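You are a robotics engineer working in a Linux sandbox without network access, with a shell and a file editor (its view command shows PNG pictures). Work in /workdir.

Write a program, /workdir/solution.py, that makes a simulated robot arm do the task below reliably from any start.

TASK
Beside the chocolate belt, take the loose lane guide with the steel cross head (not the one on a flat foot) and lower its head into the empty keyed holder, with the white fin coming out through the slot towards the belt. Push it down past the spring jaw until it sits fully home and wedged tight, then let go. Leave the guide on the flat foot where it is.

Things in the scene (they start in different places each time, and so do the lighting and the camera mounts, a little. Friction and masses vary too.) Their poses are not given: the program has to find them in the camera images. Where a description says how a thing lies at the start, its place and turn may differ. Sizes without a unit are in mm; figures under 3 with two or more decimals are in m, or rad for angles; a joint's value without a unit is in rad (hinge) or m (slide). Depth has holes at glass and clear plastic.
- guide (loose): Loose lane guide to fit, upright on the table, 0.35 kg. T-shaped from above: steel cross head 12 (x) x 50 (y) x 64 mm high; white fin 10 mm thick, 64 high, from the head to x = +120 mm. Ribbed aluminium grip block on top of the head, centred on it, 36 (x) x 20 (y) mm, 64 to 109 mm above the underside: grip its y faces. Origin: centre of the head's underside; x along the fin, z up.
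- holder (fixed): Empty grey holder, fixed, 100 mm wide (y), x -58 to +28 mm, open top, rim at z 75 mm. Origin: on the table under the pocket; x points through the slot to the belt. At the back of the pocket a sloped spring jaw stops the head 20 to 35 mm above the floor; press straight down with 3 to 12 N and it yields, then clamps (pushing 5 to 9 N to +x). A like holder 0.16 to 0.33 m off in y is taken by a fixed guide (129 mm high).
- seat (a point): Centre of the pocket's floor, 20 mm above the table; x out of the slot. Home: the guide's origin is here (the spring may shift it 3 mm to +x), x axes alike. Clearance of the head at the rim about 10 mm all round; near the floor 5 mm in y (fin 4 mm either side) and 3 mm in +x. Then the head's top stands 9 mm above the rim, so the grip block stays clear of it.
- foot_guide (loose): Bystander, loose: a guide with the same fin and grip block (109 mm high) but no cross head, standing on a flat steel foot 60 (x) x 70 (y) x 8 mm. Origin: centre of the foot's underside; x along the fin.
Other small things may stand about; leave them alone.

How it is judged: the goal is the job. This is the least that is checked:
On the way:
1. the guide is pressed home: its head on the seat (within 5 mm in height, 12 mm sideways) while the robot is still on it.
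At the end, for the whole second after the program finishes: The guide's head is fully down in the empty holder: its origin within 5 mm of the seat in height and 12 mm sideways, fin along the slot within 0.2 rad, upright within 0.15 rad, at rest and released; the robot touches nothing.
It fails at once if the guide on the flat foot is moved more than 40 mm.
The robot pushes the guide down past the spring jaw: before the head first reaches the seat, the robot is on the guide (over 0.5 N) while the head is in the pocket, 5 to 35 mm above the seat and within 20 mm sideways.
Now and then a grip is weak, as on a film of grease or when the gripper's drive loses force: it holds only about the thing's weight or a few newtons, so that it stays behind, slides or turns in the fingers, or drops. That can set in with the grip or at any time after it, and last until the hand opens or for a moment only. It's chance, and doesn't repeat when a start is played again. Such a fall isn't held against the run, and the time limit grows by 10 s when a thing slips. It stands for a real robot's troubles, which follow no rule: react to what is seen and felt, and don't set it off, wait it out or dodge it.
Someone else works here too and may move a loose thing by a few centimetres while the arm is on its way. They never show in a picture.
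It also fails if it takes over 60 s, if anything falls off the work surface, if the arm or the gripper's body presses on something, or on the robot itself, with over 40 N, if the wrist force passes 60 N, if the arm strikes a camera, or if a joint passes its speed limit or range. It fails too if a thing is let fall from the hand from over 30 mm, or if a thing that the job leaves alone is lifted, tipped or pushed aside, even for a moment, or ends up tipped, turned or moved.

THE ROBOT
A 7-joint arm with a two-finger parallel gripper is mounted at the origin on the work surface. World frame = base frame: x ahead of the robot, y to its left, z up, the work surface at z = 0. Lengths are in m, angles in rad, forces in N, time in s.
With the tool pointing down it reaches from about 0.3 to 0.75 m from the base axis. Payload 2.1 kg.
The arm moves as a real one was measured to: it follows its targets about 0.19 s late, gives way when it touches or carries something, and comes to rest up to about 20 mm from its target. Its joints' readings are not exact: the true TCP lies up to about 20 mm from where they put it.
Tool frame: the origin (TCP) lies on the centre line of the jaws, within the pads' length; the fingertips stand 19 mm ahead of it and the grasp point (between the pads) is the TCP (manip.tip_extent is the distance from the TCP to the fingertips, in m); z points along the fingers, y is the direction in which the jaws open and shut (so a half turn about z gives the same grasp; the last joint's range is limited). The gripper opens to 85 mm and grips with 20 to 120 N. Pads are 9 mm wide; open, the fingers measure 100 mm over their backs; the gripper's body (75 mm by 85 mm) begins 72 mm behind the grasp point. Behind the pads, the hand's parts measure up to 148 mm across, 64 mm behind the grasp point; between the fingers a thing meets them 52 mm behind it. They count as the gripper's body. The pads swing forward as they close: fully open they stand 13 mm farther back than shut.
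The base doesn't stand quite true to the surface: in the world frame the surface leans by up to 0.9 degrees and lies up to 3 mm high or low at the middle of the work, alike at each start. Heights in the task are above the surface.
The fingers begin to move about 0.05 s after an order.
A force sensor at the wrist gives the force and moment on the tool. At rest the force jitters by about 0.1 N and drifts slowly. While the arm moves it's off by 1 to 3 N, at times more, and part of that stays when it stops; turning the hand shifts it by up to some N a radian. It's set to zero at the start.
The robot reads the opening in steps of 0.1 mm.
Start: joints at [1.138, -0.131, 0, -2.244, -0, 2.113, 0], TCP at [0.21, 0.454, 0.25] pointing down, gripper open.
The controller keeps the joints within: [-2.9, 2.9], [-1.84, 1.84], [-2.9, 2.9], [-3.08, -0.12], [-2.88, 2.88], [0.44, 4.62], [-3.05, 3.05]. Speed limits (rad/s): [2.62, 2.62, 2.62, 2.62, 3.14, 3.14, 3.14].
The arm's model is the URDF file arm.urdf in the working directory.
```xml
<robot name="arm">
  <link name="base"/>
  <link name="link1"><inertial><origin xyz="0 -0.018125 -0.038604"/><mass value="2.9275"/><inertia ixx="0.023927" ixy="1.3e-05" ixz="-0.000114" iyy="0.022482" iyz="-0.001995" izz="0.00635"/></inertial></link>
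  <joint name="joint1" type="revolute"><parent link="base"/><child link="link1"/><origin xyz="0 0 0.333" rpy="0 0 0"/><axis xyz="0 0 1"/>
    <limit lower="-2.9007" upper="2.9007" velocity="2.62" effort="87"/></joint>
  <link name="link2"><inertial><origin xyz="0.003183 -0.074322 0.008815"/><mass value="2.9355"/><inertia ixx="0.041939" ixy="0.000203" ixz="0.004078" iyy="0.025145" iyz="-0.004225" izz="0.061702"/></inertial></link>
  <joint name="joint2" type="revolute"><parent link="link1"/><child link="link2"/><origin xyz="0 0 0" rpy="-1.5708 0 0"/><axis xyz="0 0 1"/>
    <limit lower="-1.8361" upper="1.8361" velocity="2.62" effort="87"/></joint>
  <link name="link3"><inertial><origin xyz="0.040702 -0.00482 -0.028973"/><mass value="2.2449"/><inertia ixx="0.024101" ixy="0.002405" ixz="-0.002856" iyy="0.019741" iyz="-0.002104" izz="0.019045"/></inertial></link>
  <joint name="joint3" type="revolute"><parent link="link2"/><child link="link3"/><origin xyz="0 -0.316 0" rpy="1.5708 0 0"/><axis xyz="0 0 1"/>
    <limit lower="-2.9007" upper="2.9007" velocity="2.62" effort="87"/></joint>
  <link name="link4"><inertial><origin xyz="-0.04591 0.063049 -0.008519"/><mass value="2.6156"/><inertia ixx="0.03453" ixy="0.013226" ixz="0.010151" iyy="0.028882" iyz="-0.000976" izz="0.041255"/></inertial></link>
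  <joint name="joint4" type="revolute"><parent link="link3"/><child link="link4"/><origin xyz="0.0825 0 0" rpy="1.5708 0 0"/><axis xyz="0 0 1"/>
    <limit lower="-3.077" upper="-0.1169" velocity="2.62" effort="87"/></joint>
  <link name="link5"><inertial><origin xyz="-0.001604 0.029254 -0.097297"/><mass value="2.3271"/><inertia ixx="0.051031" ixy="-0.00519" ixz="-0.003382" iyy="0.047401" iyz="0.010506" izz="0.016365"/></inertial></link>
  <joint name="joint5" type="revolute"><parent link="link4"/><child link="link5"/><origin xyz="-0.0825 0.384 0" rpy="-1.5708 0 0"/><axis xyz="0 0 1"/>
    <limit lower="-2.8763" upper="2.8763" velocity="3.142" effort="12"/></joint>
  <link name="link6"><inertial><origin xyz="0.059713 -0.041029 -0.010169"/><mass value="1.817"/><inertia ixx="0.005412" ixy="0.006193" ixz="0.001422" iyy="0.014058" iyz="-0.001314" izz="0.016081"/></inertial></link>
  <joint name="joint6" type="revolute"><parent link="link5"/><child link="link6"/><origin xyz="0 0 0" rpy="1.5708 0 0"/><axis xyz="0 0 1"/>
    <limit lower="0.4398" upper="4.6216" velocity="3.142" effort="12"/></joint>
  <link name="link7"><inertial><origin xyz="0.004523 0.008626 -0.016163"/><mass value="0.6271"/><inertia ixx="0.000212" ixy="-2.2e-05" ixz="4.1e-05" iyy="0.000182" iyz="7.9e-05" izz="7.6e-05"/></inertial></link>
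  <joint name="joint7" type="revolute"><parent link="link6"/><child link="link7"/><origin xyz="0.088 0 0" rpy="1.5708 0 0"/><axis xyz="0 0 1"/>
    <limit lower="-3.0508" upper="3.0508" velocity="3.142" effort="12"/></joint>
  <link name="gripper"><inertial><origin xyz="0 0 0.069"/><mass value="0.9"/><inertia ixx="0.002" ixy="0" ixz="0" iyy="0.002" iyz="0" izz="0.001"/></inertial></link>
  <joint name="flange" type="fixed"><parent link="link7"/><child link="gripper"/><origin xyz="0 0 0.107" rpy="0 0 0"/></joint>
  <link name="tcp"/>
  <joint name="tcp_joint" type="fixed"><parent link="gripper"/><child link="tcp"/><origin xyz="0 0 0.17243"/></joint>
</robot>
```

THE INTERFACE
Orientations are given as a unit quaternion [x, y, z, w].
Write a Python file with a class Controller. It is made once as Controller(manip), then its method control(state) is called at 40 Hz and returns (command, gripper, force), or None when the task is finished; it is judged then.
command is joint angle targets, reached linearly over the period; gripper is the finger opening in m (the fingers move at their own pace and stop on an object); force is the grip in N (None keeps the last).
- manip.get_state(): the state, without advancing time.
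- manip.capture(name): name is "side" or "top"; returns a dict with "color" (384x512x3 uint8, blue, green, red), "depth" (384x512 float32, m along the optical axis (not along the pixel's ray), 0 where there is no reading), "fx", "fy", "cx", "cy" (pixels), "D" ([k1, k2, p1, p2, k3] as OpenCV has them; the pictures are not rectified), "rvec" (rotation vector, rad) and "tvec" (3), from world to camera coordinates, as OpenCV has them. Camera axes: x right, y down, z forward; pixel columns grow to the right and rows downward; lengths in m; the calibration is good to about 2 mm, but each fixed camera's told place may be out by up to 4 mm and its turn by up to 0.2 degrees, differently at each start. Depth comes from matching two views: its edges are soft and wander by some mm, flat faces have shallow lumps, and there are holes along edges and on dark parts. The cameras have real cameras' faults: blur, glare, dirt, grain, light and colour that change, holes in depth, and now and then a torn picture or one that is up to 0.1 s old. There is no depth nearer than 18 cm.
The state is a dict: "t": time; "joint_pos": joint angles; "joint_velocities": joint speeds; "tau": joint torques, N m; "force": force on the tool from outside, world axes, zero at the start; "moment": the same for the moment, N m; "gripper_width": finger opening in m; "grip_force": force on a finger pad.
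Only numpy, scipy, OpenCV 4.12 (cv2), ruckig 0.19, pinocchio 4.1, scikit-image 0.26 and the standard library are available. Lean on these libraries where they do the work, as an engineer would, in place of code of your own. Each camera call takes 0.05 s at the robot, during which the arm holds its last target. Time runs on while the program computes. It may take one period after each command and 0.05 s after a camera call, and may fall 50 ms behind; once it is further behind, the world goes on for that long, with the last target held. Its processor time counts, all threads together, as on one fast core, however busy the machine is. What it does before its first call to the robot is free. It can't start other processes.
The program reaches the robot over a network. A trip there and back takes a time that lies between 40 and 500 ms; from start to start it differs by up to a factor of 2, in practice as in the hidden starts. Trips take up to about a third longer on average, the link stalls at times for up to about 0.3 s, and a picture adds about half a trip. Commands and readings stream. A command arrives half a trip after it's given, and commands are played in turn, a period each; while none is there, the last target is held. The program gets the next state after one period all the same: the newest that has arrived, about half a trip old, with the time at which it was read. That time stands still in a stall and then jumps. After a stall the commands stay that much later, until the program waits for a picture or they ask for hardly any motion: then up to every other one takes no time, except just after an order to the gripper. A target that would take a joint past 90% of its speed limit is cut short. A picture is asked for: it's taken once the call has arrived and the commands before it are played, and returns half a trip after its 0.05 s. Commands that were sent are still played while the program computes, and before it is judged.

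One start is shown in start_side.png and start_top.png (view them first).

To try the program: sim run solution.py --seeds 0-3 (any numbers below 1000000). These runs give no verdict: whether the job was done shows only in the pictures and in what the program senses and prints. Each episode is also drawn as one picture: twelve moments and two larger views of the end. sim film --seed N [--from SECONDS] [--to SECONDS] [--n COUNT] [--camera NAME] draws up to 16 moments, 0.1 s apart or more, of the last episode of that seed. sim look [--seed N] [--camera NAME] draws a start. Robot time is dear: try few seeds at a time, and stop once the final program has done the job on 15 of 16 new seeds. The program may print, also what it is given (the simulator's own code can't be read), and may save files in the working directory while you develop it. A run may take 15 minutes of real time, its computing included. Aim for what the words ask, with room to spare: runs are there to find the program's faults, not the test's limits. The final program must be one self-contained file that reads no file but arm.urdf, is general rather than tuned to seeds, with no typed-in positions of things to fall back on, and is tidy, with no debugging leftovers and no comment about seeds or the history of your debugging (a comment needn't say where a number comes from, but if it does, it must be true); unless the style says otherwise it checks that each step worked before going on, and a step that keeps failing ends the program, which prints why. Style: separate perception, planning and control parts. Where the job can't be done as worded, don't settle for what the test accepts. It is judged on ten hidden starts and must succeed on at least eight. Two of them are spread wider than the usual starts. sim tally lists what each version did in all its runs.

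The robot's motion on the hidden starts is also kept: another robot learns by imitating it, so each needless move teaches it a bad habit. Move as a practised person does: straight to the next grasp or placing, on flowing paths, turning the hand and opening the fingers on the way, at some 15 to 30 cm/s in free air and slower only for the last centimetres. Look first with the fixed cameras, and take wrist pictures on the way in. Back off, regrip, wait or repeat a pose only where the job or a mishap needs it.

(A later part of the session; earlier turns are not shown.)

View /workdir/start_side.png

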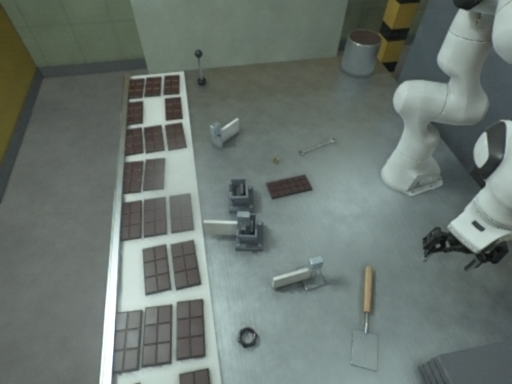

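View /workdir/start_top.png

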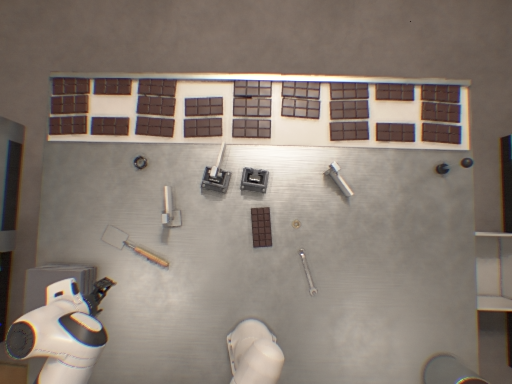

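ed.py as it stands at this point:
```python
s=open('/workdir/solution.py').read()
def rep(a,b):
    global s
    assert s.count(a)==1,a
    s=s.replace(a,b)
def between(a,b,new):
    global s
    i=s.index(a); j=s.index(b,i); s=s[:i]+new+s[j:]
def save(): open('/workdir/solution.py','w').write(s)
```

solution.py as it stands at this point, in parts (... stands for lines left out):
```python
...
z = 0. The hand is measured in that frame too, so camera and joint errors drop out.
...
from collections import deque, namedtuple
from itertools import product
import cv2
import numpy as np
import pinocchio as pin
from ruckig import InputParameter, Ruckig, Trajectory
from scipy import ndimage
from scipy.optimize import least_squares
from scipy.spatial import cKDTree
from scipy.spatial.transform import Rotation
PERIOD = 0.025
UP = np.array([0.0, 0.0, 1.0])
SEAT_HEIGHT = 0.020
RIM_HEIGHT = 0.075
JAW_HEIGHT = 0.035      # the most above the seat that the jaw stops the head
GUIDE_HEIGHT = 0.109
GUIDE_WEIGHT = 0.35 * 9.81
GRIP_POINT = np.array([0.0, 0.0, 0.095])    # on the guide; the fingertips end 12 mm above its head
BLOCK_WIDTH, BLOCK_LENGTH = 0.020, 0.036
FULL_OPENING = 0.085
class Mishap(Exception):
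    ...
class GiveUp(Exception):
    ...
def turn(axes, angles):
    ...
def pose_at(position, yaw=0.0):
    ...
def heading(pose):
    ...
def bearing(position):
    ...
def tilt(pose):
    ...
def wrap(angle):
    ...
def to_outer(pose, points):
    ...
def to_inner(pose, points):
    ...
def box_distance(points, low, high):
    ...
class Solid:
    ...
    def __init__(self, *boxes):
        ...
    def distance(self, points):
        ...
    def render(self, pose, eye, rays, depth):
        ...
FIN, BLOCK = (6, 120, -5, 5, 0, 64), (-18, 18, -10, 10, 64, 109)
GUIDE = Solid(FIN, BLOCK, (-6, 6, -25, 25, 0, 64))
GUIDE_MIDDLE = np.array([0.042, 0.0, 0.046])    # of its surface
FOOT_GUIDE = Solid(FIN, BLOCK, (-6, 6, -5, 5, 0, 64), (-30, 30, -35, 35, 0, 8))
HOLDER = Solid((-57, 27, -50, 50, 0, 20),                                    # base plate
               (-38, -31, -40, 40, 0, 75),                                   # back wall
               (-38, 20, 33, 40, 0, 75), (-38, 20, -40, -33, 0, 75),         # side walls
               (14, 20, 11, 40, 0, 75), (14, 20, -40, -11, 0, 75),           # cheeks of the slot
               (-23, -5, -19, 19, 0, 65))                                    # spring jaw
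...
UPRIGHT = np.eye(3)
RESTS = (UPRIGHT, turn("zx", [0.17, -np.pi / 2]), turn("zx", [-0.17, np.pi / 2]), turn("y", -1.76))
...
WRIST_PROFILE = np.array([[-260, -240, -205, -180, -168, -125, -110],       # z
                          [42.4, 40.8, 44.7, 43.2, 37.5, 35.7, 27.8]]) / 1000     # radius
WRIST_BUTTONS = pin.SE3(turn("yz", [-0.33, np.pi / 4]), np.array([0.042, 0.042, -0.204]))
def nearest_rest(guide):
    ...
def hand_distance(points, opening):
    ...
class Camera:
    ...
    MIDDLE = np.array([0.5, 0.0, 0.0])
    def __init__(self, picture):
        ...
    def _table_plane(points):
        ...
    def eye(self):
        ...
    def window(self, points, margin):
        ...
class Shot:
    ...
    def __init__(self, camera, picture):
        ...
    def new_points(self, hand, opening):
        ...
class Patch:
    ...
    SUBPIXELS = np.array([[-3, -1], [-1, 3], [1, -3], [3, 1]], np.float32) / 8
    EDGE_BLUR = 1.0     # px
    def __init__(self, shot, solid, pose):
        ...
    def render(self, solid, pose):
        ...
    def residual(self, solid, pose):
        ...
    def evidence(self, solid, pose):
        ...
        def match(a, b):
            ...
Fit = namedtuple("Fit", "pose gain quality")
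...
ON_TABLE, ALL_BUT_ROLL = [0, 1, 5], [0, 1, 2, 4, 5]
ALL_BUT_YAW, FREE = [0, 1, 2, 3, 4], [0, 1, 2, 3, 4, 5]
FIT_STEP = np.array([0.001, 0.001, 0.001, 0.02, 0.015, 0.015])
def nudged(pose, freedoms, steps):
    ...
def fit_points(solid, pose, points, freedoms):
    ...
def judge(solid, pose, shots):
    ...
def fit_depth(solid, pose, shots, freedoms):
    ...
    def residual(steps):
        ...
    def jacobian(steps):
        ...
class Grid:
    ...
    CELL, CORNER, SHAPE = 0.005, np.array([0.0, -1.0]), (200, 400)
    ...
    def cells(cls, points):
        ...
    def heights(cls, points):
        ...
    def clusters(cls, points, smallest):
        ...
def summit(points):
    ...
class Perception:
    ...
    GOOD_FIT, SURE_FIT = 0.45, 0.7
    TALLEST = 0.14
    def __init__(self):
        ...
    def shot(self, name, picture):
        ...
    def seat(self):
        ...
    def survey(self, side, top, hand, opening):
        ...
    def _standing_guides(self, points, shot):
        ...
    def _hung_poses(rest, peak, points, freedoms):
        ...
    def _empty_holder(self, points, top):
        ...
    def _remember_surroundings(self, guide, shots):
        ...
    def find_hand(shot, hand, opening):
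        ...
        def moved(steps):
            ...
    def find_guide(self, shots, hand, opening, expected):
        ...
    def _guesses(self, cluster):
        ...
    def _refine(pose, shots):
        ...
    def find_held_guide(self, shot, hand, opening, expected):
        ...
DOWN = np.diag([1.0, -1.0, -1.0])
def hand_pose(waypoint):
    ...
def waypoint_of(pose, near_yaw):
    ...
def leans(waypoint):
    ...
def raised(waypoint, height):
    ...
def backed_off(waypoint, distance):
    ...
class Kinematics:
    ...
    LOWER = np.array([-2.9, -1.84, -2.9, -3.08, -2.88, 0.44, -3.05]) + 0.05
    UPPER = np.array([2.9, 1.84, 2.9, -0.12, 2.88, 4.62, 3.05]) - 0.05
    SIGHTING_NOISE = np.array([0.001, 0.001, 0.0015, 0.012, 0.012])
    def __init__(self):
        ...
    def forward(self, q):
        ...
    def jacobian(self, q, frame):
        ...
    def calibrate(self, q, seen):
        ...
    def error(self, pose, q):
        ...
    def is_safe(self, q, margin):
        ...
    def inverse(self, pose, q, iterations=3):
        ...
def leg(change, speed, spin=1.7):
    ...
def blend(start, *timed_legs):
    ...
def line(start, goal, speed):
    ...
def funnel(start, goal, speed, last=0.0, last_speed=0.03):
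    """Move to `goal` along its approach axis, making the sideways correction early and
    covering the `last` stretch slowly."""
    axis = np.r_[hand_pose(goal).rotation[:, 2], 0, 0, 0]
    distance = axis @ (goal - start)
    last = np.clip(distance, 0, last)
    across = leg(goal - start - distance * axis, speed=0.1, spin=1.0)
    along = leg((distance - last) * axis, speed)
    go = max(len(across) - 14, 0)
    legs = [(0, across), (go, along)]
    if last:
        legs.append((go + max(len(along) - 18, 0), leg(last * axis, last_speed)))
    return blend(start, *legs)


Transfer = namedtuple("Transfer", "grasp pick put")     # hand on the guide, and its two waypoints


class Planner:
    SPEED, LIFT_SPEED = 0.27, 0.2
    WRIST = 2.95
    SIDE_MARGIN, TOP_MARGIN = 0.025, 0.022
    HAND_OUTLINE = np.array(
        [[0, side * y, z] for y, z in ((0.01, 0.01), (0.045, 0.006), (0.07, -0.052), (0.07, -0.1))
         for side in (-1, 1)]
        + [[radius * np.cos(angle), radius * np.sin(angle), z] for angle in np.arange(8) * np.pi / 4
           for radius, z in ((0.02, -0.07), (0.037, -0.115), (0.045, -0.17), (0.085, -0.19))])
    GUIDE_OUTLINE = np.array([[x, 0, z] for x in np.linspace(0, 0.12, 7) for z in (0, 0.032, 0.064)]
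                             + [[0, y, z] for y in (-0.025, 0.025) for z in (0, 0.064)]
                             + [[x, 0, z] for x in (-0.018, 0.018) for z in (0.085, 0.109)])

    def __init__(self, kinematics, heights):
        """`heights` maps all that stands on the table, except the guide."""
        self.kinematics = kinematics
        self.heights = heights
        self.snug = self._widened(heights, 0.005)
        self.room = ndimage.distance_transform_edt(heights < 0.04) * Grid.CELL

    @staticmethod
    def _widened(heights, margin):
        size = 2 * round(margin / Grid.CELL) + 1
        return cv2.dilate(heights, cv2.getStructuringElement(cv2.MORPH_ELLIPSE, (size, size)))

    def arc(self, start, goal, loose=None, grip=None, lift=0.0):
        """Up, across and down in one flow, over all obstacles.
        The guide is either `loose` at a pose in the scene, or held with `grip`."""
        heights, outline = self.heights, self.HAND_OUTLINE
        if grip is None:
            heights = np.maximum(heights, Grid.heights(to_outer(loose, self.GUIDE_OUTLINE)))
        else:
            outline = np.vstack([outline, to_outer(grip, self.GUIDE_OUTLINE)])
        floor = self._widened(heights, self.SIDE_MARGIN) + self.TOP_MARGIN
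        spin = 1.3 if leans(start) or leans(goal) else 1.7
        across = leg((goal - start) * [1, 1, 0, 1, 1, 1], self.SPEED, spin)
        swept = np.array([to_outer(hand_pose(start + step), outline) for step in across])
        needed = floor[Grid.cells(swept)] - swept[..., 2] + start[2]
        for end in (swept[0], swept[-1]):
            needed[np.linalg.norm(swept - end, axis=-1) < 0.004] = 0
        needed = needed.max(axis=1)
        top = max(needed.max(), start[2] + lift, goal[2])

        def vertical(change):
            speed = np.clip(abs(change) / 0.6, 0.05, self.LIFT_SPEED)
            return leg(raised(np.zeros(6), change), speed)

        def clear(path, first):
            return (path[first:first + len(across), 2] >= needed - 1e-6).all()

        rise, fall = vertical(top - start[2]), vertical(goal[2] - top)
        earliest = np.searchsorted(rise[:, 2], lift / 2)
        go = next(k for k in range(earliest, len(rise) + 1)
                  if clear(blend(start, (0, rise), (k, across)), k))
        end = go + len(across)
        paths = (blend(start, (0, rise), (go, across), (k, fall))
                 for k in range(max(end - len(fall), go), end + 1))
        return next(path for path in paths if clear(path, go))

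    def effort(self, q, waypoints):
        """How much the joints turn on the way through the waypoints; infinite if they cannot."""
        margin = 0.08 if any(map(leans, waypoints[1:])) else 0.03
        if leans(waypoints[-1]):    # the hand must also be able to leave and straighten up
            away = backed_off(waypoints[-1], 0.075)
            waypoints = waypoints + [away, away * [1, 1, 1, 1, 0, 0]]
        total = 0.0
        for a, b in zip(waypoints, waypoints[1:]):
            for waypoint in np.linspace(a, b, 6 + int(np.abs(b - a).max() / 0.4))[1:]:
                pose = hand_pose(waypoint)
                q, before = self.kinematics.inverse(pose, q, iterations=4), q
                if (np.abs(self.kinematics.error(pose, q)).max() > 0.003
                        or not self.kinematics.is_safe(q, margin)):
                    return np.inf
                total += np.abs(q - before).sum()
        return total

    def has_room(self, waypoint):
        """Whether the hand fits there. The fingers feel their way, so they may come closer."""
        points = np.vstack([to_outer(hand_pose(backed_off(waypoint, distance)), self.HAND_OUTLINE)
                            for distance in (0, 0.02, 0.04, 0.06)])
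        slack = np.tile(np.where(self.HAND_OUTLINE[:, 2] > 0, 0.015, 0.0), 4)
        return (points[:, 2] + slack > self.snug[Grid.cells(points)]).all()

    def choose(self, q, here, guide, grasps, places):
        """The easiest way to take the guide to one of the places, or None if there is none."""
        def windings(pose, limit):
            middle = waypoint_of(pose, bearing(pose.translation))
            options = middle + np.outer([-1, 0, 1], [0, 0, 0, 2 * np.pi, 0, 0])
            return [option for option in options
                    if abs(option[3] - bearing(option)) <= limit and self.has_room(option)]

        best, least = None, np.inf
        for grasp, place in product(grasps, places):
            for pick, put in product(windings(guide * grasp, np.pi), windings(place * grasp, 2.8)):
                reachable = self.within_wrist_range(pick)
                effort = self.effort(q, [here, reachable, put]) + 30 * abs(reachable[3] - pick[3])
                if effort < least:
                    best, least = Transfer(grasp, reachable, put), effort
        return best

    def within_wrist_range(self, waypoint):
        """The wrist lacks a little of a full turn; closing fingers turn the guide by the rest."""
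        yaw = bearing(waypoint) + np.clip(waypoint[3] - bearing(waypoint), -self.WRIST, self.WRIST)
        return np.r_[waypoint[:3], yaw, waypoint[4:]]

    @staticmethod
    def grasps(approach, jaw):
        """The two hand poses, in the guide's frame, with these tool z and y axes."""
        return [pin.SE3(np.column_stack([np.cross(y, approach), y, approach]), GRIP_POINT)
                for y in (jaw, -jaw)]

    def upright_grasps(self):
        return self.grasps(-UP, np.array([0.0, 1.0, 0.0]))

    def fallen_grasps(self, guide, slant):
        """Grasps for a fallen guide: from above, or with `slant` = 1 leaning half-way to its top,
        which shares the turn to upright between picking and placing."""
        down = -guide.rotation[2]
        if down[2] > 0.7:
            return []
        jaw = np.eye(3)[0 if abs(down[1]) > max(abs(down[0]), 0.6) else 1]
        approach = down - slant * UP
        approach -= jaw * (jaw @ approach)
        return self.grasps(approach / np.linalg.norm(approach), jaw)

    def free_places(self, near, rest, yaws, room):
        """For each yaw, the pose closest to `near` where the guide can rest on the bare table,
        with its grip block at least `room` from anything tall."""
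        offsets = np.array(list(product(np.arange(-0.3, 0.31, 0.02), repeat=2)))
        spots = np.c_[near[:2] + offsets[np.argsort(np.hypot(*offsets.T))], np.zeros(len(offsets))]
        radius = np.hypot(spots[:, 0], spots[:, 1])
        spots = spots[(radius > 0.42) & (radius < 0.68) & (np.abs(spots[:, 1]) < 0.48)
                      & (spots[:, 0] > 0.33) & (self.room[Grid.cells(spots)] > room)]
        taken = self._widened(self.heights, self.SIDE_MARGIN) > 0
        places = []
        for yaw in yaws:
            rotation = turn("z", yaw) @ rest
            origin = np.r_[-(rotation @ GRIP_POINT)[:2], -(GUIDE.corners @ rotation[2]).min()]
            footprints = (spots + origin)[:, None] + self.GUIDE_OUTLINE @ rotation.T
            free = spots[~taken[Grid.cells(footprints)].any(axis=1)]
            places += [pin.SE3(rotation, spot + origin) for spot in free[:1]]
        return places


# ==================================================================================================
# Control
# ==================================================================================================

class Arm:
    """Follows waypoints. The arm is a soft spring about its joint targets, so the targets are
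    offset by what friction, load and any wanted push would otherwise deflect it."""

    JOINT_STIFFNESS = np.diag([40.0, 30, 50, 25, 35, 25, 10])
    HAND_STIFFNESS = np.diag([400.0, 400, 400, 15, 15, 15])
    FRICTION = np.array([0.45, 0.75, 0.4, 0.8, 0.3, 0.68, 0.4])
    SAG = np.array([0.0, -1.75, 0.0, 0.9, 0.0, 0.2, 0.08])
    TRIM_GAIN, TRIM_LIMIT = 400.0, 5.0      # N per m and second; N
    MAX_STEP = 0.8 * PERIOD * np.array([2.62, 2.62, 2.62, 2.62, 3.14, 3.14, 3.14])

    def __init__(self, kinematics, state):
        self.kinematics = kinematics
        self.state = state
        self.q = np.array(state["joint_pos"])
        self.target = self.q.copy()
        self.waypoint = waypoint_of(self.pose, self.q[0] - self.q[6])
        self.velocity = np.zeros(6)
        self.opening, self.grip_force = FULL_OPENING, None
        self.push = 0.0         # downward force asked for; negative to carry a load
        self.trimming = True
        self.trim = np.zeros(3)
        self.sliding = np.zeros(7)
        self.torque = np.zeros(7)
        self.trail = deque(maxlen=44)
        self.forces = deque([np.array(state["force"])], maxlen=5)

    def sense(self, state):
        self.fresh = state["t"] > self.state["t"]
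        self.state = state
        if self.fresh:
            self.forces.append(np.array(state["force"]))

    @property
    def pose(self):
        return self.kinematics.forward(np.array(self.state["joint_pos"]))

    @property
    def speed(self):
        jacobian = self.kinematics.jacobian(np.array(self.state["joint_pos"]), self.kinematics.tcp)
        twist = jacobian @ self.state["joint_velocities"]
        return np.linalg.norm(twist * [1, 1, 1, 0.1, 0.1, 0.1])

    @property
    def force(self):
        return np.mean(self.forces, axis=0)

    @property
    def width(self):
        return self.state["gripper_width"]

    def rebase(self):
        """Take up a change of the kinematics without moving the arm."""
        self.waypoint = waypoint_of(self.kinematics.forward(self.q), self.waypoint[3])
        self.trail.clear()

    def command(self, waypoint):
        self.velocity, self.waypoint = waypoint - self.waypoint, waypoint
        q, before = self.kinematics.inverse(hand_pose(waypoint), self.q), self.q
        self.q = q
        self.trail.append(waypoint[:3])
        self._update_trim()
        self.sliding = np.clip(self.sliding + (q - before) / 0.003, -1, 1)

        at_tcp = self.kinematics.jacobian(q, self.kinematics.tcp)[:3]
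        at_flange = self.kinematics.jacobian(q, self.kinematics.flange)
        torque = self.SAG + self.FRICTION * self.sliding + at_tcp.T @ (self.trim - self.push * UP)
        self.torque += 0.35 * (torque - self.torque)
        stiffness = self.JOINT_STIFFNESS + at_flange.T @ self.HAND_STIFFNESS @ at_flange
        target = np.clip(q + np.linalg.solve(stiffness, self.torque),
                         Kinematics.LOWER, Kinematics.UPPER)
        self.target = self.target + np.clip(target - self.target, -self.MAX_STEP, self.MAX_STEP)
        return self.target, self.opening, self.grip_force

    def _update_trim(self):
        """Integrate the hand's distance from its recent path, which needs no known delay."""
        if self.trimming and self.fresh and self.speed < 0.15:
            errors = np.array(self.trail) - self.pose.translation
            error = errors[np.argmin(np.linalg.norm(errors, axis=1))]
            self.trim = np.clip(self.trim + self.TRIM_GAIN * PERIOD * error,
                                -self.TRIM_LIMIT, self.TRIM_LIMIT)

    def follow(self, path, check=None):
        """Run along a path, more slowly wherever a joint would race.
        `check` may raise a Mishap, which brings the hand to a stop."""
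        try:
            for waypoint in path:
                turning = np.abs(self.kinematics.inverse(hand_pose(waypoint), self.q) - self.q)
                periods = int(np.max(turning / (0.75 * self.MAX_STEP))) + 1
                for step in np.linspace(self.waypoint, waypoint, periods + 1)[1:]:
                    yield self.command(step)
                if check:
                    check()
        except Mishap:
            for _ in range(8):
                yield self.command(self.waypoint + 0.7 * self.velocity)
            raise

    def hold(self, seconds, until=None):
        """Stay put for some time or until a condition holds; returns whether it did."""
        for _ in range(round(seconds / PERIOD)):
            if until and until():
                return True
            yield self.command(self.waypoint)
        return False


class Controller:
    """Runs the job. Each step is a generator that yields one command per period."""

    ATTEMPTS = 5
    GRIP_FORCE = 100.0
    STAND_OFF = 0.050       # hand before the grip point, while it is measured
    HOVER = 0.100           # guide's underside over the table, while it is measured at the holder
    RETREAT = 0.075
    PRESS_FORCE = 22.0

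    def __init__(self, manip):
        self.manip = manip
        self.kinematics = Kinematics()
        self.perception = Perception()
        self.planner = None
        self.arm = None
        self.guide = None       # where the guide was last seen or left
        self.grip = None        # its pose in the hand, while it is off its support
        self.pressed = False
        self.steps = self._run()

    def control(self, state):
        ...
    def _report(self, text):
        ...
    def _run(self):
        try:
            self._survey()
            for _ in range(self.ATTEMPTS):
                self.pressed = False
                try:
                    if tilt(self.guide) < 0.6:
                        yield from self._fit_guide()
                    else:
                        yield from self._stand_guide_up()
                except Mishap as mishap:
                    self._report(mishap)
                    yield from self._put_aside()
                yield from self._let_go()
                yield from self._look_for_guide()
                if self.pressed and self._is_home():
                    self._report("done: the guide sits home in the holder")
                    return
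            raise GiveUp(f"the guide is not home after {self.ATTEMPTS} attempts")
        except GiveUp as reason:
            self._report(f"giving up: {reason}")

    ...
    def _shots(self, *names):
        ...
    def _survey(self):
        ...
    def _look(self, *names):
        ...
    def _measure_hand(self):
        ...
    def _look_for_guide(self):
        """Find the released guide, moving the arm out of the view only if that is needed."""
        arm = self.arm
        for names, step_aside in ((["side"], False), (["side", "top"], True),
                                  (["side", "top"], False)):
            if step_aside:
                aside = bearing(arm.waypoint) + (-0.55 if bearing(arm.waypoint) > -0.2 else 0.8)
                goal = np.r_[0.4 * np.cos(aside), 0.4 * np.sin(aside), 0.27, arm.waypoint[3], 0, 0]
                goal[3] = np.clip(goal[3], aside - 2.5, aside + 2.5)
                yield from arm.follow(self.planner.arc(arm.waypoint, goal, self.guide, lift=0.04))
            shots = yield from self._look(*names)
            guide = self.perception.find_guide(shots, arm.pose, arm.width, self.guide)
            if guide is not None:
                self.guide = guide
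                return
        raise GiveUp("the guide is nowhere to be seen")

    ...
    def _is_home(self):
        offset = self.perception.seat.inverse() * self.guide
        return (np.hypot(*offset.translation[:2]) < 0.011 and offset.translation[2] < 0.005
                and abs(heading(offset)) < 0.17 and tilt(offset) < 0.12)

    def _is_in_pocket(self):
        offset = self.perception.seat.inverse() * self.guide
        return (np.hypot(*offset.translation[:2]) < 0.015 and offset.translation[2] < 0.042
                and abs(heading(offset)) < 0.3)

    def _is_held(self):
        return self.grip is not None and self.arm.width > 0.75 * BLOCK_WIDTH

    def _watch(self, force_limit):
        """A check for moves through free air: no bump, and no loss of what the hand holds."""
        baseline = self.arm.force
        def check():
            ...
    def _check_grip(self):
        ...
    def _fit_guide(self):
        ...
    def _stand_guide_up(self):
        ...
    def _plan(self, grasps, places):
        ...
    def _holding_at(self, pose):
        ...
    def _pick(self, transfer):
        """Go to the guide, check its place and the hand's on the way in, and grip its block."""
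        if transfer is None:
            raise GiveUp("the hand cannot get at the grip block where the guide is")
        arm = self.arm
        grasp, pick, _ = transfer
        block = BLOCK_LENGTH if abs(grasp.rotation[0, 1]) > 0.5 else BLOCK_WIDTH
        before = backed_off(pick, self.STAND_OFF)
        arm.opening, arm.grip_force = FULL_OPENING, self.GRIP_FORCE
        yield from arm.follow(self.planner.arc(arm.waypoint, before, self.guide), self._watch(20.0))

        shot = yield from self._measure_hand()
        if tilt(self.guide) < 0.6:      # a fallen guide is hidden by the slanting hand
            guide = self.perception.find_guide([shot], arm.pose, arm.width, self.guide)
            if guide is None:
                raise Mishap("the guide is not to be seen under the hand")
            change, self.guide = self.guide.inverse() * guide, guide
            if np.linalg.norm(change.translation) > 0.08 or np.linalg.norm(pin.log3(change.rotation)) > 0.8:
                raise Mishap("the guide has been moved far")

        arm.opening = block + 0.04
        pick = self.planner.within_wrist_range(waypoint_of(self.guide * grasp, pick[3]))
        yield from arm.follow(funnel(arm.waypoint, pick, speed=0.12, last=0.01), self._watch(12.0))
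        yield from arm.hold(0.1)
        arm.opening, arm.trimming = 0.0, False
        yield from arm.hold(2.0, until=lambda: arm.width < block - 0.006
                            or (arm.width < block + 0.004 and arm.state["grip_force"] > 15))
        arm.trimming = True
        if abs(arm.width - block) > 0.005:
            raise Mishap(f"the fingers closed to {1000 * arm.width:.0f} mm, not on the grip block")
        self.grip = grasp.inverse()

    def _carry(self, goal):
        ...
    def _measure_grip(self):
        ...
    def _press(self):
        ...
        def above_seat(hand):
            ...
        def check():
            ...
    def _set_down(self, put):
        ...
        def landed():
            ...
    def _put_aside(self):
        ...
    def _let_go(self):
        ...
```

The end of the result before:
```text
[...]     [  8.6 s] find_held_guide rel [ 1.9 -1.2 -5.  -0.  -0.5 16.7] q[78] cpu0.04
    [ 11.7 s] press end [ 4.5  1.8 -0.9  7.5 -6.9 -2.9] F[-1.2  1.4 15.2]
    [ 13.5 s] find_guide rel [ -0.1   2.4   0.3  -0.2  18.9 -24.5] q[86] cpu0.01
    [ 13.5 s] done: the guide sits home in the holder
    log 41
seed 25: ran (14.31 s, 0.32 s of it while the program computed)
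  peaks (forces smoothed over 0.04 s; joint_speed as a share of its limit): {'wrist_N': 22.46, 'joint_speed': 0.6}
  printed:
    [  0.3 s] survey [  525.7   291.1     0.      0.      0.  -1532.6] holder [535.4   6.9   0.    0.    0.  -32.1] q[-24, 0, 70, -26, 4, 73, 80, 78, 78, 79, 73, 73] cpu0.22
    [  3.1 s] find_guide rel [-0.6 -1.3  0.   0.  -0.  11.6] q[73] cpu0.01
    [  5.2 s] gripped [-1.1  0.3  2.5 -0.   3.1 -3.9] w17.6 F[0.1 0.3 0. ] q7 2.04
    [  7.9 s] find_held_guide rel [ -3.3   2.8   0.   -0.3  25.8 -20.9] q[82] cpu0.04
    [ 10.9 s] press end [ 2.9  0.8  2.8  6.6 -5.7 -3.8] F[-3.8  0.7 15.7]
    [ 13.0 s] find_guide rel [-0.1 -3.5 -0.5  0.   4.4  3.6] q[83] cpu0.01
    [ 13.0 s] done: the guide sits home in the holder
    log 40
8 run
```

```bash
cd /workdir; python3 - <<'E'
from ed import *
rep('''        return (np.hypot(*offset.translation[:2]) < 0.011 and offset.translation[2] < 0.005
                and abs(heading(offset)) < 0.17 and tilt(offset) < 0.12)
''','''        height = (offset.act(GUIDE_MIDDLE) - GUIDE_MIDDLE)[2]      # best seen mid-way along the fin
        return (np.hypot(*offset.translation[:2]) < 0.011 and height < 0.005
                and abs(heading(offset)) < 0.17 and tilt(offset) < 0.12)
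''')
between("        if tilt(self.guide) < 0.6:      # a fallen","        arm.opening = block + 0.04",'''        if not leans(pick) and tilt(self.guide) < self.FALLEN:
            self._check_guide_place(shot)

''')
rep("                    if tilt(self.guide) < 0.6:","                    if tilt(self.guide) < self.FALLEN:")
rep("    ATTEMPTS = 5\n","    ATTEMPTS = 5\n    FALLEN = 0.6            # tilt from which the guide has to be stood up first\n")
rep('''    def _is_held(self):''','''    def _check_guide_place(self, shot):
        """Follow a guide that was moved meanwhile. If the hand hides it, trust a second look."""
        guide = self.perception.find_guide([shot], self.arm.pose, self.arm.width, self.guide)
        if guide is None:
            if self.looked_again:
                return
            raise Mishap("the guide is not to be seen under the hand")
        change, self.guide = self.guide.inverse() * guide, guide
        if np.linalg.norm(change.translation) > 0.08 or abs(heading(change)) + tilt(change) > 0.8:
            raise Mishap("the guide has been moved far")

    def _is_held(self):''')
rep("        self.pressed = False\n        self.steps","        self.pressed = False\n        self.looked_again = False\n        self.steps")
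rep("                self.guide = guide\n                return\n","                self.guide, self.looked_again = guide, True\n                return\n")
rep('''        self.grip = grasp.inverse()
''','''        if arm.state["grip_force"] <= 15:
            raise Mishap("the fingers have no force")
        self.grip = grasp.inverse()
''')
rep("        self.state = state\n        self.q =","        self.state, self.fresh = state, False\n        self.q =")
save()
E
cat solution.py; awk 'length>100{print FILENAME": "FNR}' solution.py
```

```text
"""Fit the cross-head lane guide into the empty keyed holder.

Perception  fits simple solid models of the guides, the holder and the hand to depth pictures.
Planning    chooses the grasp and lays smooth paths over a height map of the table.
Control     makes the soft arm follow them, and runs the job as a series of checked steps.

Poses are in the scene frame: the side camera's idea of the world, levelled so that the table is
z = 0. The hand is measured in that frame too, so camera and joint errors drop out.
"""
from collections import deque, namedtuple
from itertools import product

import cv2
import numpy as np
import pinocchio as pin
from ruckig import InputParameter, Ruckig, Trajectory
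from scipy import ndimage
from scipy.optimize import least_squares
from scipy.spatial import cKDTree
from scipy.spatial.transform import Rotation

PERIOD = 0.025
UP = np.array([0.0, 0.0, 1.0])

SEAT_HEIGHT = 0.020
RIM_HEIGHT = 0.075
JAW_HEIGHT = 0.035      # the most above the seat that the jaw stops the head
GUIDE_HEIGHT = 0.109
GUIDE_WEIGHT = 0.35 * 9.81
GRIP_POINT = np.array([0.0, 0.0, 0.095])    # on the guide; the fingertips end 12 mm above its head
BLOCK_WIDTH, BLOCK_LENGTH = 0.020, 0.036
FULL_OPENING = 0.085


class Mishap(Exception):
    """A step did not work; the job looks again and retries."""


class GiveUp(Exception):
    """The job cannot go on."""


def turn(axes, angles):
    return Rotation.from_euler(axes, angles).as_matrix()


def pose_at(position, yaw=0.0):
    return pin.SE3(turn("z", yaw), np.array(position, float))


def heading(pose):
    return np.arctan2(pose.rotation[1, 0], pose.rotation[0, 0])


def bearing(position):
    return np.arctan2(position[1], position[0])


def tilt(pose):
    return np.arccos(np.clip(pose.rotation[2, 2], -1.0, 1.0))


def wrap(angle):
    return (angle + np.pi) % (2 * np.pi) - np.pi


def to_outer(pose, points):
    return points @ pose.rotation.T + pose.translation


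def to_inner(pose, points):
    return (points - pose.translation) @ pose.rotation


# ==================================================================================================
# Perception
# ==================================================================================================

def box_distance(points, low, high):
    """Signed distance from points to an axis-aligned box."""
    x, y, z = (np.maximum(low[i] - points[..., i], points[..., i] - high[i]) for i in range(3))
    outside = np.sqrt(np.maximum(x, 0) ** 2 + np.maximum(y, 0) ** 2 + np.maximum(z, 0) ** 2)
    return outside + np.minimum(np.maximum(np.maximum(x, y), z), 0)


class Solid:
    """A union of boxes, each given as (x0, x1, y0, y1, z0, z1) in mm."""

    def __init__(self, *boxes):
        self.boxes = [(box[0::2], box[1::2]) for box in np.array(boxes) / 1000]
        self.corners = np.array([c for box in self.boxes for c in product(*zip(*box))])

    def distance(self, points):
        return np.min([box_distance(points, *box) for box in self.boxes], axis=0)

    def render(self, pose, eye, rays, depth):
        """Draw the solid into `depth`, seen from `eye` along `rays` (3 x n)."""
        eye = to_inner(pose, eye)
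        inverse = 1 / (pose.rotation.T.astype(np.float32) @ rays + np.float32(1e-9))
        for low, high in self.boxes:
            a = (low - eye).astype(np.float32)[:, None] * inverse
            b = (high - eye).astype(np.float32)[:, None] * inverse
            enter, leave = np.minimum(a, b).max(axis=0), np.maximum(a, b).min(axis=0)
            depth = np.where((enter < leave) & (enter < depth), enter, depth)
        return depth


FIN, BLOCK = (6, 120, -5, 5, 0, 64), (-18, 18, -10, 10, 64, 109)
GUIDE = Solid(FIN, BLOCK, (-6, 6, -25, 25, 0, 64))
GUIDE_MIDDLE = np.array([0.042, 0.0, 0.046])    # of its surface
FOOT_GUIDE = Solid(FIN, BLOCK, (-6, 6, -5, 5, 0, 64), (-30, 30, -35, 35, 0, 8))
HOLDER = Solid((-57, 27, -50, 50, 0, 20),                                    # base plate
               (-38, -31, -40, 40, 0, 75),                                   # back wall
               (-38, 20, 33, 40, 0, 75), (-38, 20, -40, -33, 0, 75),         # side walls
               (14, 20, 11, 40, 0, 75), (14, 20, -40, -11, 0, 75),           # cheeks of the slot
               (-23, -5, -19, 19, 0, 65))                                    # spring jaw

# The ways the guide can rest: upright, on either side, or on its back.
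UPRIGHT = np.eye(3)
RESTS = (UPRIGHT, turn("zx", [0.17, -np.pi / 2]), turn("zx", [-0.17, np.pi / 2]), turn("y", -1.76))

# The hand's shape in the tool frame, as measured with the side camera.
WRIST_PROFILE = np.array([[-260, -240, -205, -180, -168, -125, -110],       # z
                          [42.4, 40.8, 44.7, 43.2, 37.5, 35.7, 27.8]]) / 1000     # radius
WRIST_BUTTONS = pin.SE3(turn("yz", [-0.33, np.pi / 4]), np.array([0.042, 0.042, -0.204]))


def nearest_rest(guide):
    return max(RESTS, key=lambda rest: rest[2] @ guide.rotation[2])


def hand_distance(points, opening):
    """Signed distance from points in the tool frame to the gripper and the wrist above it."""
    shut = 1 - opening / FULL_OPENING
    x, y, z = points[:, 0], np.abs(points[:, 1]), points[:, 2]
    wrist = np.maximum(np.hypot(x, y) - np.interp(z, *WRIST_PROFILE), z - WRIST_PROFILE[0, -1])
    buttons = box_distance(to_inner(WRIST_BUTTONS, points),
                           (-0.040, -0.0335, -0.001), (0.029, 0.0335, 0.025))
    palm = box_distance(np.c_[x, y, z], (-0.014, -0.036, -0.130), (0.014, 0.036, -0.072))
    knuckles = box_distance(np.c_[x, y + (z + 0.08) * (0.77 * shut - 0.08), z],
                            (-0.009, 0.014, -0.1074 + 0.022 * shut),
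                            (0.009, 0.070 - 0.0125 * shut, -0.053 + 0.021 * shut))
    fingers = box_distance(np.c_[x, y - opening / 2, z],
                           (-0.005, 0, -0.055), (0.005, 0.008, 0.019 - 0.013 * (1 - shut) ** 2))
    return np.min([wrist, buttons, palm, knuckles, fingers], axis=0)


class Camera:
    """A fixed camera whose pose and depth scale are trimmed so that it sees the table at z = 0."""

    MIDDLE = np.array([0.5, 0.0, 0.0])

    def __init__(self, picture):
        self.matrix = np.array([[picture["fx"], 0, picture["cx"]],
                                [0, picture["fy"], picture["cy"]], [0, 0, 1]])
        self.distortion = np.asarray(picture["D"], float)
        self.shape = picture["depth"].shape
        pixels = np.dstack(np.indices(self.shape)[::-1]).astype(np.float32).reshape(-1, 1, 2)
        flat = cv2.undistortPoints(pixels, self.matrix, self.distortion).reshape(*self.shape, 2)
        rays = np.dstack([flat, np.ones(self.shape)])
        told = pin.SE3(cv2.Rodrigues(np.asarray(picture["rvec"], float))[0],
                       np.asarray(picture["tvec"], float)).inverse()

        points = to_outer(told, (rays * picture["depth"][..., None])[::3, ::3].reshape(-1, 3))
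        slope_x, slope_y, height = self._table_plane(points - self.MIDDLE)
        lean = pin.exp3(np.array([-slope_y, slope_x, 0.0]))
        self.levelling = pin.SE3(lean, self.MIDDLE - lean @ self.MIDDLE)
        self.pose = self.levelling * told
        self.scale = told.translation[2] / (told.translation[2] - height)
        self.rays = (rays @ self.pose.rotation.T).astype(np.float32)
        self.table = (self.eye[2] / np.maximum(-self.rays[..., 2], 0.01)).astype(np.float32)
        self.background = self.table

    @staticmethod
    def _table_plane(points):
        points = points[(np.abs(points - [-0.06, 0, 0]) < [0.24, 0.5, 0.03]).all(axis=1)]
        if len(points) < 300:
            raise Mishap("the table is not in the depth picture")
        design = np.c_[points[:, :2], np.ones(len(points))]
        inliers = np.ones(len(points), bool)
        for tolerance in (0.010, 0.007, 0.006, 0.006):
            plane = np.linalg.lstsq(design[inliers], points[inliers, 2], rcond=None)[0]
            inliers = np.abs(design @ plane - points[:, 2]) < tolerance
        return plane

    @property
    def eye(self):
        return self.pose.translation

    def window(self, points, margin):
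        """The part of the picture that holds the points."""
        pixels = cv2.projectPoints(to_inner(self.pose, points), np.zeros(3), np.zeros(3),
                                   self.matrix, self.distortion)[0][:, 0, ::-1]
        low = np.clip(pixels.min(axis=0) - margin, 0, np.subtract(self.shape, 4)).astype(int)
        high = np.clip(pixels.max(axis=0) + margin + 1, low + 4, self.shape).astype(int)
        return slice(low[0], high[0]), slice(low[1], high[1])


class Shot:
    """One depth picture, as points in the scene frame."""

    def __init__(self, camera, picture):
        self.camera = camera
        self.depth = picture["depth"] * np.float32(camera.scale)
        self.points = camera.rays * self.depth[..., None] + camera.eye.astype(np.float32)
        x, y, z = np.moveaxis(self.points, -1, 0)
        self.valid = (self.depth > 0) & (x > 0.15) & (np.hypot(x, y) < 0.95) & (z > -0.02)

    def new_points(self, hand, opening):
        """The points within reach that stand out from the background and are not the hand's."""
        background = cv2.erode(self.camera.background, np.ones((3, 3), np.uint8))
        new = self.valid & (self.depth < background - 0.015)
        on_hand = np.zeros_like(new)
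        on_hand[new] = hand_distance(to_inner(hand, self.points[new]), opening) < 0.012
        smeared = ndimage.binary_dilation(on_hand, iterations=3)
        points = self.points[new & ~smeared].astype(float)
        return points[(points[:, 0] > 0.22) & (np.hypot(points[:, 0], points[:, 1]) > 0.28)]


class Patch:
    """The pixels of a shot round a solid, for comparing with rendered depth."""

    SUBPIXELS = np.array([[-3, -1], [-1, 3], [1, -3], [3, 1]], np.float32) / 8
    EDGE_BLUR = 1.0     # px

    def __init__(self, shot, solid, pose):
        camera = shot.camera
        self.window = camera.window(to_outer(pose, solid.corners), margin=7)
        self.eye = camera.eye
        self.depth = shot.depth[self.window]
        self.background = camera.background[self.window]
        rays = camera.rays[self.window]
        down, across = np.gradient(rays, axis=(0, 1))
        rays = np.array([rays + v * down + u * across for v, u in self.SUBPIXELS])
        self.rays = np.ascontiguousarray(rays.reshape(-1, 3).T)
        self.backdrop = np.tile(self.background.ravel(), len(self.SUBPIXELS))

        nearest = cv2.erode(self.render(solid, pose), np.ones((7, 7), np.uint8))
        in_front = (self.depth > 0) & (self.depth < nearest - 0.025)
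        self.usable = (self.depth > 0) & ~ndimage.binary_dilation(in_front)

    def render(self, solid, pose):
        depth = solid.render(pose, self.eye, self.rays, self.backdrop)
        depth = depth.reshape(-1, *self.depth.shape).mean(axis=0)
        return cv2.GaussianBlur(depth, (0, 0), self.EDGE_BLUR)

    def residual(self, solid, pose):
        return (self.render(solid, pose) - self.depth)[self.usable].astype(float)

    def evidence(self, solid, pose):
        """Pixels the solid explains better than the background does, and pixels it covers."""
        model = self.render(solid, pose)
        background = cv2.GaussianBlur(self.background, (0, 0), self.EDGE_BLUR)
        tolerance = 0.010 + 0.5 * np.hypot(*np.gradient(model))     # edges wander

        def match(a, b):
            return np.sum(1 / (1 + ((a - b) / tolerance)[self.usable] ** 2))

        return np.array([match(model, self.depth) - match(background, self.depth),
                         match(model, model) - match(model, background)])


Fit = namedtuple("Fit", "pose gain quality")

# Freedoms of a fit, as indices into (x, y, z, roll, pitch, yaw) of the solid's own frame.
ON_TABLE, ALL_BUT_ROLL = [0, 1, 5], [0, 1, 2, 4, 5]
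ALL_BUT_YAW, FREE = [0, 1, 2, 3, 4], [0, 1, 2, 3, 4, 5]
FIT_STEP = np.array([0.001, 0.001, 0.001, 0.02, 0.015, 0.015])


def nudged(pose, freedoms, steps):
    change = np.zeros(6)
    change[freedoms] = steps * FIT_STEP[freedoms]
    return pose * pin.SE3(pin.exp3(change[3:]), change[:3])


def fit_points(solid, pose, points, freedoms):
    """Rough fit: bring the solid's surface onto the points."""
    points = points[::1 + len(points) // 250]
    result = least_squares(
        lambda steps: solid.distance(to_inner(nudged(pose, freedoms, steps), points)),
        np.zeros(len(freedoms)), loss="cauchy", f_scale=0.006, x_scale=10, max_nfev=10, xtol=0.01)
    return nudged(pose, freedoms, result.x)


def judge(solid, pose, shots):
    gain, covered = sum(Patch(shot, solid, pose).evidence(solid, pose) for shot in shots)
    return Fit(pose, gain, gain / max(covered, 100))


def fit_depth(solid, pose, shots, freedoms):
    """Fine fit: make the rendered solid match the depth pictures."""
    patches = [Patch(shot, solid, pose) for shot in shots]

    def residual(steps):
        moved = nudged(pose, freedoms, steps)
        return np.concatenate([patch.residual(solid, moved) for patch in patches] + [1e-3 * steps])

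    def jacobian(steps):
        return np.column_stack([(residual(steps + d) - residual(steps - d)) / 2
                                for d in np.eye(len(steps))])

    result = least_squares(residual, np.zeros(len(freedoms)), jacobian, loss="soft_l1",
                           f_scale=0.005, x_scale=3, max_nfev=7, ftol=1e-3)
    return judge(solid, nudged(pose, freedoms, result.x), shots)


class Grid:
    """A map of the table from above."""

    CELL, CORNER, SHAPE = 0.005, np.array([0.0, -1.0]), (200, 400)

    @classmethod
    def cells(cls, points):
        index = ((points[..., :2] - cls.CORNER) / cls.CELL).astype(int)
        return tuple(np.moveaxis(np.clip(index, 0, np.subtract(cls.SHAPE, 1)), -1, 0))

    @classmethod
    def heights(cls, points):
        heights = np.zeros(cls.SHAPE)
        np.maximum.at(heights, cls.cells(points), points[:, 2])
        return heights

    @classmethod
    def clusters(cls, points, smallest):
        labels = ndimage.label(ndimage.binary_dilation(cls.heights(points) > 0))[0]
        labels = labels[cls.cells(points)]
        return [points[labels == k] for k in np.flatnonzero(np.bincount(labels) >= smallest)]


def summit(points):
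    """The middle of the highest part of a set of points, at its top."""
    top = np.sort(points[:, 2])[-3:][0]
    high = points[points[:, 2] > top - 0.015]
    return np.r_[high[:, :2].mean(axis=0), top]


class Perception:
    """Finds the holder, the guide and the hand, and remembers what else stands on the table."""

    GOOD_FIT, SURE_FIT = 0.45, 0.7
    TALLEST = 0.14

    def __init__(self):
        self.cameras = {}
        self.holder = None
        self.heights = None

    def shot(self, name, picture):
        if name not in self.cameras:
            self.cameras[name] = Camera(picture)
        return Shot(self.cameras[name], picture)

    @property
    def seat(self):
        return self.holder * pose_at([0, 0, SEAT_HEIGHT])

    def survey(self, side, top, hand, opening):
< truncated lines 359-923 >
...ematics()
        self.perception = Perception()
        self.planner = None
        self.arm = None
        self.guide = None       # where the guide was last seen or left
        self.grip = None        # its pose in the hand, while it is off its support
        self.pressed = False
        self.looked_again = False
        self.steps = self._run()

    def control(self, state):
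        self.arm = self.arm or Arm(self.kinematics, state)
        self.arm.sense(state)
        return next(self.steps, None)

    def _report(self, text):
        print(f"[{self.arm.state['t']:5.1f} s] {text}")

    def _run(self):
        try:
            self._survey()
            for _ in range(self.ATTEMPTS):
                self.pressed = False
                try:
                    if tilt(self.guide) < self.FALLEN:
                        yield from self._fit_guide()
                    else:
                        yield from self._stand_guide_up()
                except Mishap as mishap:
                    self._report(mishap)
                    yield from self._put_aside()
                yield from self._let_go()
                yield from self._look_for_guide()
                if self.pressed and self._is_home():
                    self._report("done: the guide sits home in the holder")
                    return
            raise GiveUp(f"the guide is not home after {self.ATTEMPTS} attempts")
        except GiveUp as reason:
            self._report(f"giving up: {reason}")

    # ---- looking ---------------------------------------------------------------------------------

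    def _shots(self, *names):
        pictures = [self.manip.capture(name) for name in names]
        self.arm.sense(self.manip.get_state())
        return [self.perception.shot(*pair) for pair in zip(names, pictures)]

    def _survey(self):
        for _ in range(self.ATTEMPTS):
            try:
                self.perception = Perception()
                self.guide = self.perception.survey(*self._shots("side", "top"),
                                                    self.arm.pose, self.arm.width)
                self.kinematics.base = self.perception.cameras["side"].levelling
                self.arm.rebase()
                self.planner = Planner(self.kinematics, self.perception.heights)
                return
            except Mishap as mishap:
                self._report(mishap)
        raise GiveUp("the guide and the empty holder were not both found")

    def _look(self, *names):
        """Take pictures with the hand at rest, so that they agree with the joint readings."""
        yield from self.arm.hold(0.25)
        for _ in range(4):
            shots = self._shots(*names)
            if self.arm.speed < 0.02:
                break
            yield from self.arm.hold(0.1)
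        return shots

    def _measure_hand(self):
        """Take a side picture and correct the hand's place by it; returns the picture."""
        for tries_left in (2, 1, 0):
            shot, = yield from self._look("side")
            try:
                seen = self.perception.find_hand(shot, self.arm.pose, self.arm.width)
            except Mishap:
                if not tries_left:
                    raise
            else:
                self.kinematics.calibrate(np.array(self.arm.state["joint_pos"]), seen)
                self.arm.rebase()
                return shot

    def _look_for_guide(self):
        """Find the released guide, moving the arm out of the view only if that is needed."""
        arm = self.arm
        for names, step_aside in ((["side"], False), (["side", "top"], True),
                                  (["side", "top"], False)):
            if step_aside:
                aside = bearing(arm.waypoint) + (-0.55 if bearing(arm.waypoint) > -0.2 else 0.8)
                goal = np.r_[0.4 * np.cos(aside), 0.4 * np.sin(aside), 0.27, arm.waypoint[3], 0, 0]
                goal[3] = np.clip(goal[3], aside - 2.5, aside + 2.5)
                yield from arm.follow(self.planner.arc(arm.waypoint, goal, self.guide, lift=0.04))
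            shots = yield from self._look(*names)
            guide = self.perception.find_guide(shots, arm.pose, arm.width, self.guide)
            if guide is not None:
                self.guide, self.looked_again = guide, True
                return
        raise GiveUp("the guide is nowhere to be seen")

    # ---- checks ----------------------------------------------------------------------------------

    def _is_home(self):
        offset = self.perception.seat.inverse() * self.guide
        height = (offset.act(GUIDE_MIDDLE) - GUIDE_MIDDLE)[2]      # best seen mid-way along the fin
        return (np.hypot(*offset.translation[:2]) < 0.011 and height < 0.005
                and abs(heading(offset)) < 0.17 and tilt(offset) < 0.12)

    def _is_in_pocket(self):
        offset = self.perception.seat.inverse() * self.guide
        return (np.hypot(*offset.translation[:2]) < 0.015 and offset.translation[2] < 0.042
                and abs(heading(offset)) < 0.3)

    def _check_guide_place(self, shot):
        """Follow a guide that was moved meanwhile. If the hand hides it, trust a second look."""
        guide = self.perception.find_guide([shot], self.arm.pose, self.arm.width, self.guide)
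        if guide is None:
            if self.looked_again:
                return
            raise Mishap("the guide is not to be seen under the hand")
        change, self.guide = self.guide.inverse() * guide, guide
        if np.linalg.norm(change.translation) > 0.08 or abs(heading(change)) + tilt(change) > 0.8:
            raise Mishap("the guide has been moved far")

    def _is_held(self):
        return self.grip is not None and self.arm.width > 0.75 * BLOCK_WIDTH

    def _watch(self, force_limit):
        """A check for moves through free air: no bump, and no loss of what the hand holds."""
        baseline = self.arm.force

        def check():
            self._check_grip()
            if np.linalg.norm(self.arm.force - baseline) > force_limit:
                raise Mishap("the hand met something on its way")
        return check

    def _check_grip(self):
        if self.grip is not None and not self._is_held():
            self.arm.push = 0.0
            raise Mishap("the guide slipped out of the fingers")

    # ---- steps of the job ------------------------------------------------------------------------

    def _fit_guide(self):
        hover = self.perception.holder * pose_at([0, 0, self.HOVER])
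        transfer = self._plan(self.planner.upright_grasps(), [hover])
        yield from self._pick(transfer)
        if self._is_in_pocket():
            yield from self._press()
            return
        yield from self._carry(transfer.put)
        for tries_left in (2, 1, 0):
            yield from self._measure_grip()
            try:
                yield from self._press()
                return
            except Mishap as mishap:
                if not (tries_left and self._is_held()):
                    raise
                self._report(f"{mishap}: lifting it to look again")
                self.arm.push = -GUIDE_WEIGHT
                yield from self.arm.follow(line(self.arm.waypoint, self._holding_at(hover), 0.12))
                self.arm.trimming = True

    def _stand_guide_up(self):
        """Stand a fallen guide up or, if the hand has no room for that, lay it in the open."""
        planner, guide = self.planner, self.guide
        yaws = np.arange(8) * np.pi / 4
        transfer = self._plan(planner.fallen_grasps(guide, slant=1),
                              planner.free_places(guide.translation, UPRIGHT, yaws, room=0.08))
        self._report("the guide has fallen over: "
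                     + ("standing it up" if transfer else "moving it into the open"))
        if transfer is None:
            rest = nearest_rest(guide)
            places = [place for place in planner.free_places(guide.translation, rest, yaws, room=0.14)
                      if planner.choose(self.arm.q, self.arm.waypoint, place,
                                        planner.fallen_grasps(place, slant=1), [place])]
            transfer = self._plan(planner.fallen_grasps(guide, slant=0), places)
        yield from self._pick(transfer)
        yield from self._set_down(transfer.put)

    def _plan(self, grasps, places):
        return self.planner.choose(self.arm.q, self.arm.waypoint, self.guide, grasps, places)

    def _holding_at(self, pose):
        """The waypoint that brings the held guide to `pose`."""
        return waypoint_of(pose * self.grip.inverse(), self.arm.waypoint[3])

    def _pick(self, transfer):
        """Go to the guide, check its place and the hand's on the way in, and grip its block."""
        if transfer is None:
            raise GiveUp("the hand cannot get at the grip block where the guide is")
        arm = self.arm
        grasp, pick, _ = transfer
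        block = BLOCK_LENGTH if abs(grasp.rotation[0, 1]) > 0.5 else BLOCK_WIDTH
        before = backed_off(pick, self.STAND_OFF)
        arm.opening, arm.grip_force = FULL_OPENING, self.GRIP_FORCE
        yield from arm.follow(self.planner.arc(arm.waypoint, before, self.guide), self._watch(20.0))

        shot = yield from self._measure_hand()
        if not leans(pick) and tilt(self.guide) < self.FALLEN:
            self._check_guide_place(shot)

        arm.opening = block + 0.04
        pick = self.planner.within_wrist_range(waypoint_of(self.guide * grasp, pick[3]))
        yield from arm.follow(funnel(arm.waypoint, pick, speed=0.12, last=0.01), self._watch(12.0))
        yield from arm.hold(0.1)
        arm.opening, arm.trimming = 0.0, False
        yield from arm.hold(2.0, until=lambda: arm.width < block - 0.006
                            or (arm.width < block + 0.004 and arm.state["grip_force"] > 15))
        arm.trimming = True
        if abs(arm.width - block) > 0.005:
            raise Mishap(f"the fingers closed to {1000 * arm.width:.0f} mm, not on the grip block")
        if arm.state["grip_force"] <= 15:
            raise Mishap("the fingers have no force")
        self.grip = grasp.inverse()

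    def _carry(self, goal):
        arm = self.arm
        arm.push, arm.trimming = -GUIDE_WEIGHT, True
        yield from arm.follow(self.planner.arc(arm.waypoint, goal, grip=self.grip, lift=0.05),
                              self._watch(35.0))

    def _measure_grip(self):
        """See how the guide sits in the hand."""
        arm = self.arm
        for _ in range(3):
            shot = yield from self._measure_hand()
            self._check_grip()
            guide = self.perception.find_held_guide(shot, arm.pose, arm.width, arm.pose * self.grip)
            if guide is not None:
                break
        else:
            raise Mishap("the guide is not to be seen in the hand")
        grip = arm.pose.inverse() * guide
        slip, self.grip = self.grip.inverse() * grip, grip
        if tilt(slip) > 0.2 or np.linalg.norm(slip.act(GRIP_POINT) - GRIP_POINT) > 0.015:
            raise Mishap("the guide has shifted in the fingers")

    def _press(self):
        """Lower the head into the pocket and push it past the jaw onto the seat."""
        arm = self.arm
        home = self.perception.seat * pose_at([0.002, 0, 0])
        baseline, load = arm.force[2], arm.push

        def above_seat(hand):
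            return (hand * self.grip).translation[2] - SEAT_HEIGHT

        def check():
            self._check_grip()
            height = above_seat(arm.pose)
            arm.trimming = height > RIM_HEIGHT - SEAT_HEIGHT
            into_jaw = np.clip(1 - above_seat(hand_pose(arm.waypoint)) / JAW_HEIGHT, 0, 1)
            arm.push = load + 6.0 * into_jaw
            if height > JAW_HEIGHT + 0.01 and arm.force[2] - baseline > 12.0:
                raise Mishap("the guide caught on the rim")

        yield from arm.follow(funnel(arm.waypoint, self._holding_at(home), 0.08, last=0.03), check)

        # It is home when it is down and stays put under well more than the jaw's force.
        heights = deque(maxlen=8)
        for period in range(round(4.0 / PERIOD)):
            limit = self.PRESS_FORCE * (1.0 if period * PERIOD < 2.2 else 1.5)
            arm.push = min(arm.push + 18.0 * PERIOD, limit)
            yield arm.command(arm.waypoint)
            if arm.fresh:
                heights.append(above_seat(arm.pose))
            if (len(heights) == heights.maxlen and np.ptp(heights) < 0.0007 and heights[-1] < 0.012
                    and arm.force[2] - baseline > 0.85 * self.PRESS_FORCE):
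                self.guide, self.grip, self.pressed = home, None, True
                return
        raise Mishap(f"the guide stuck {1000 * above_seat(arm.pose):.0f} mm above the seat")

    def _set_down(self, put):
        """Set the held guide on the table, finding the table by touch."""
        arm = self.arm
        yield from self._carry(raised(put, 0.04))
        baseline = arm.force[2]

        def landed():
            return arm.force[2] - baseline > 5.0

        for waypoint in funnel(arm.waypoint, raised(put, -0.012), 0.06, last=0.025):
            if landed():
                break
            yield arm.command(waypoint)
        yield from arm.hold(1.0, until=landed)
        self.guide, self.grip = hand_pose(put) * self.grip, None

    def _put_aside(self):
        """After a mishap, set the guide on a free spot if it is still in the hand."""
        if not self._is_held():
            return
        guide = self.arm.pose * self.grip
        rest = nearest_rest(guide)
        yaw = heading(guide * pin.SE3(rest.T, np.zeros(3)))
        places = self.planner.free_places(guide.translation, rest, [yaw], room=0.07)
        if not places:
            raise GiveUp("there is no free place to set the guide down")
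        try:
            yield from self._set_down(self._holding_at(places[0]))
        except Mishap as mishap:
            if self._is_held():
                raise GiveUp(f"{mishap}, and the guide cannot be set down") from mishap
            self._report(mishap)

    def _let_go(self):
        """Take the force off, open the fingers and draw the hand back clear of the guide."""
        arm = self.arm
        arm.trimming, self.grip = False, None
        for push in np.linspace(arm.push, 0.0, 2 + int(abs(arm.push) / 2)):
            arm.push = push
            yield arm.command(arm.waypoint)
        loose = min(max(arm.width, BLOCK_WIDTH) + 0.012, FULL_OPENING - 0.003)
        arm.opening = FULL_OPENING
        if not (yield from arm.hold(2.0, until=lambda: arm.width > loose)):
            raise GiveUp("the fingers do not open")
        way = self.RETREAT - np.linalg.norm(self.guide.act(GRIP_POINT) - arm.waypoint[:3])
        if way > 0.03:
            yield from arm.follow(line(arm.waypoint, backed_off(arm.waypoint, way), speed=0.2))
        arm.trimming = True
solution.py: 528
solution.py: 1100
```

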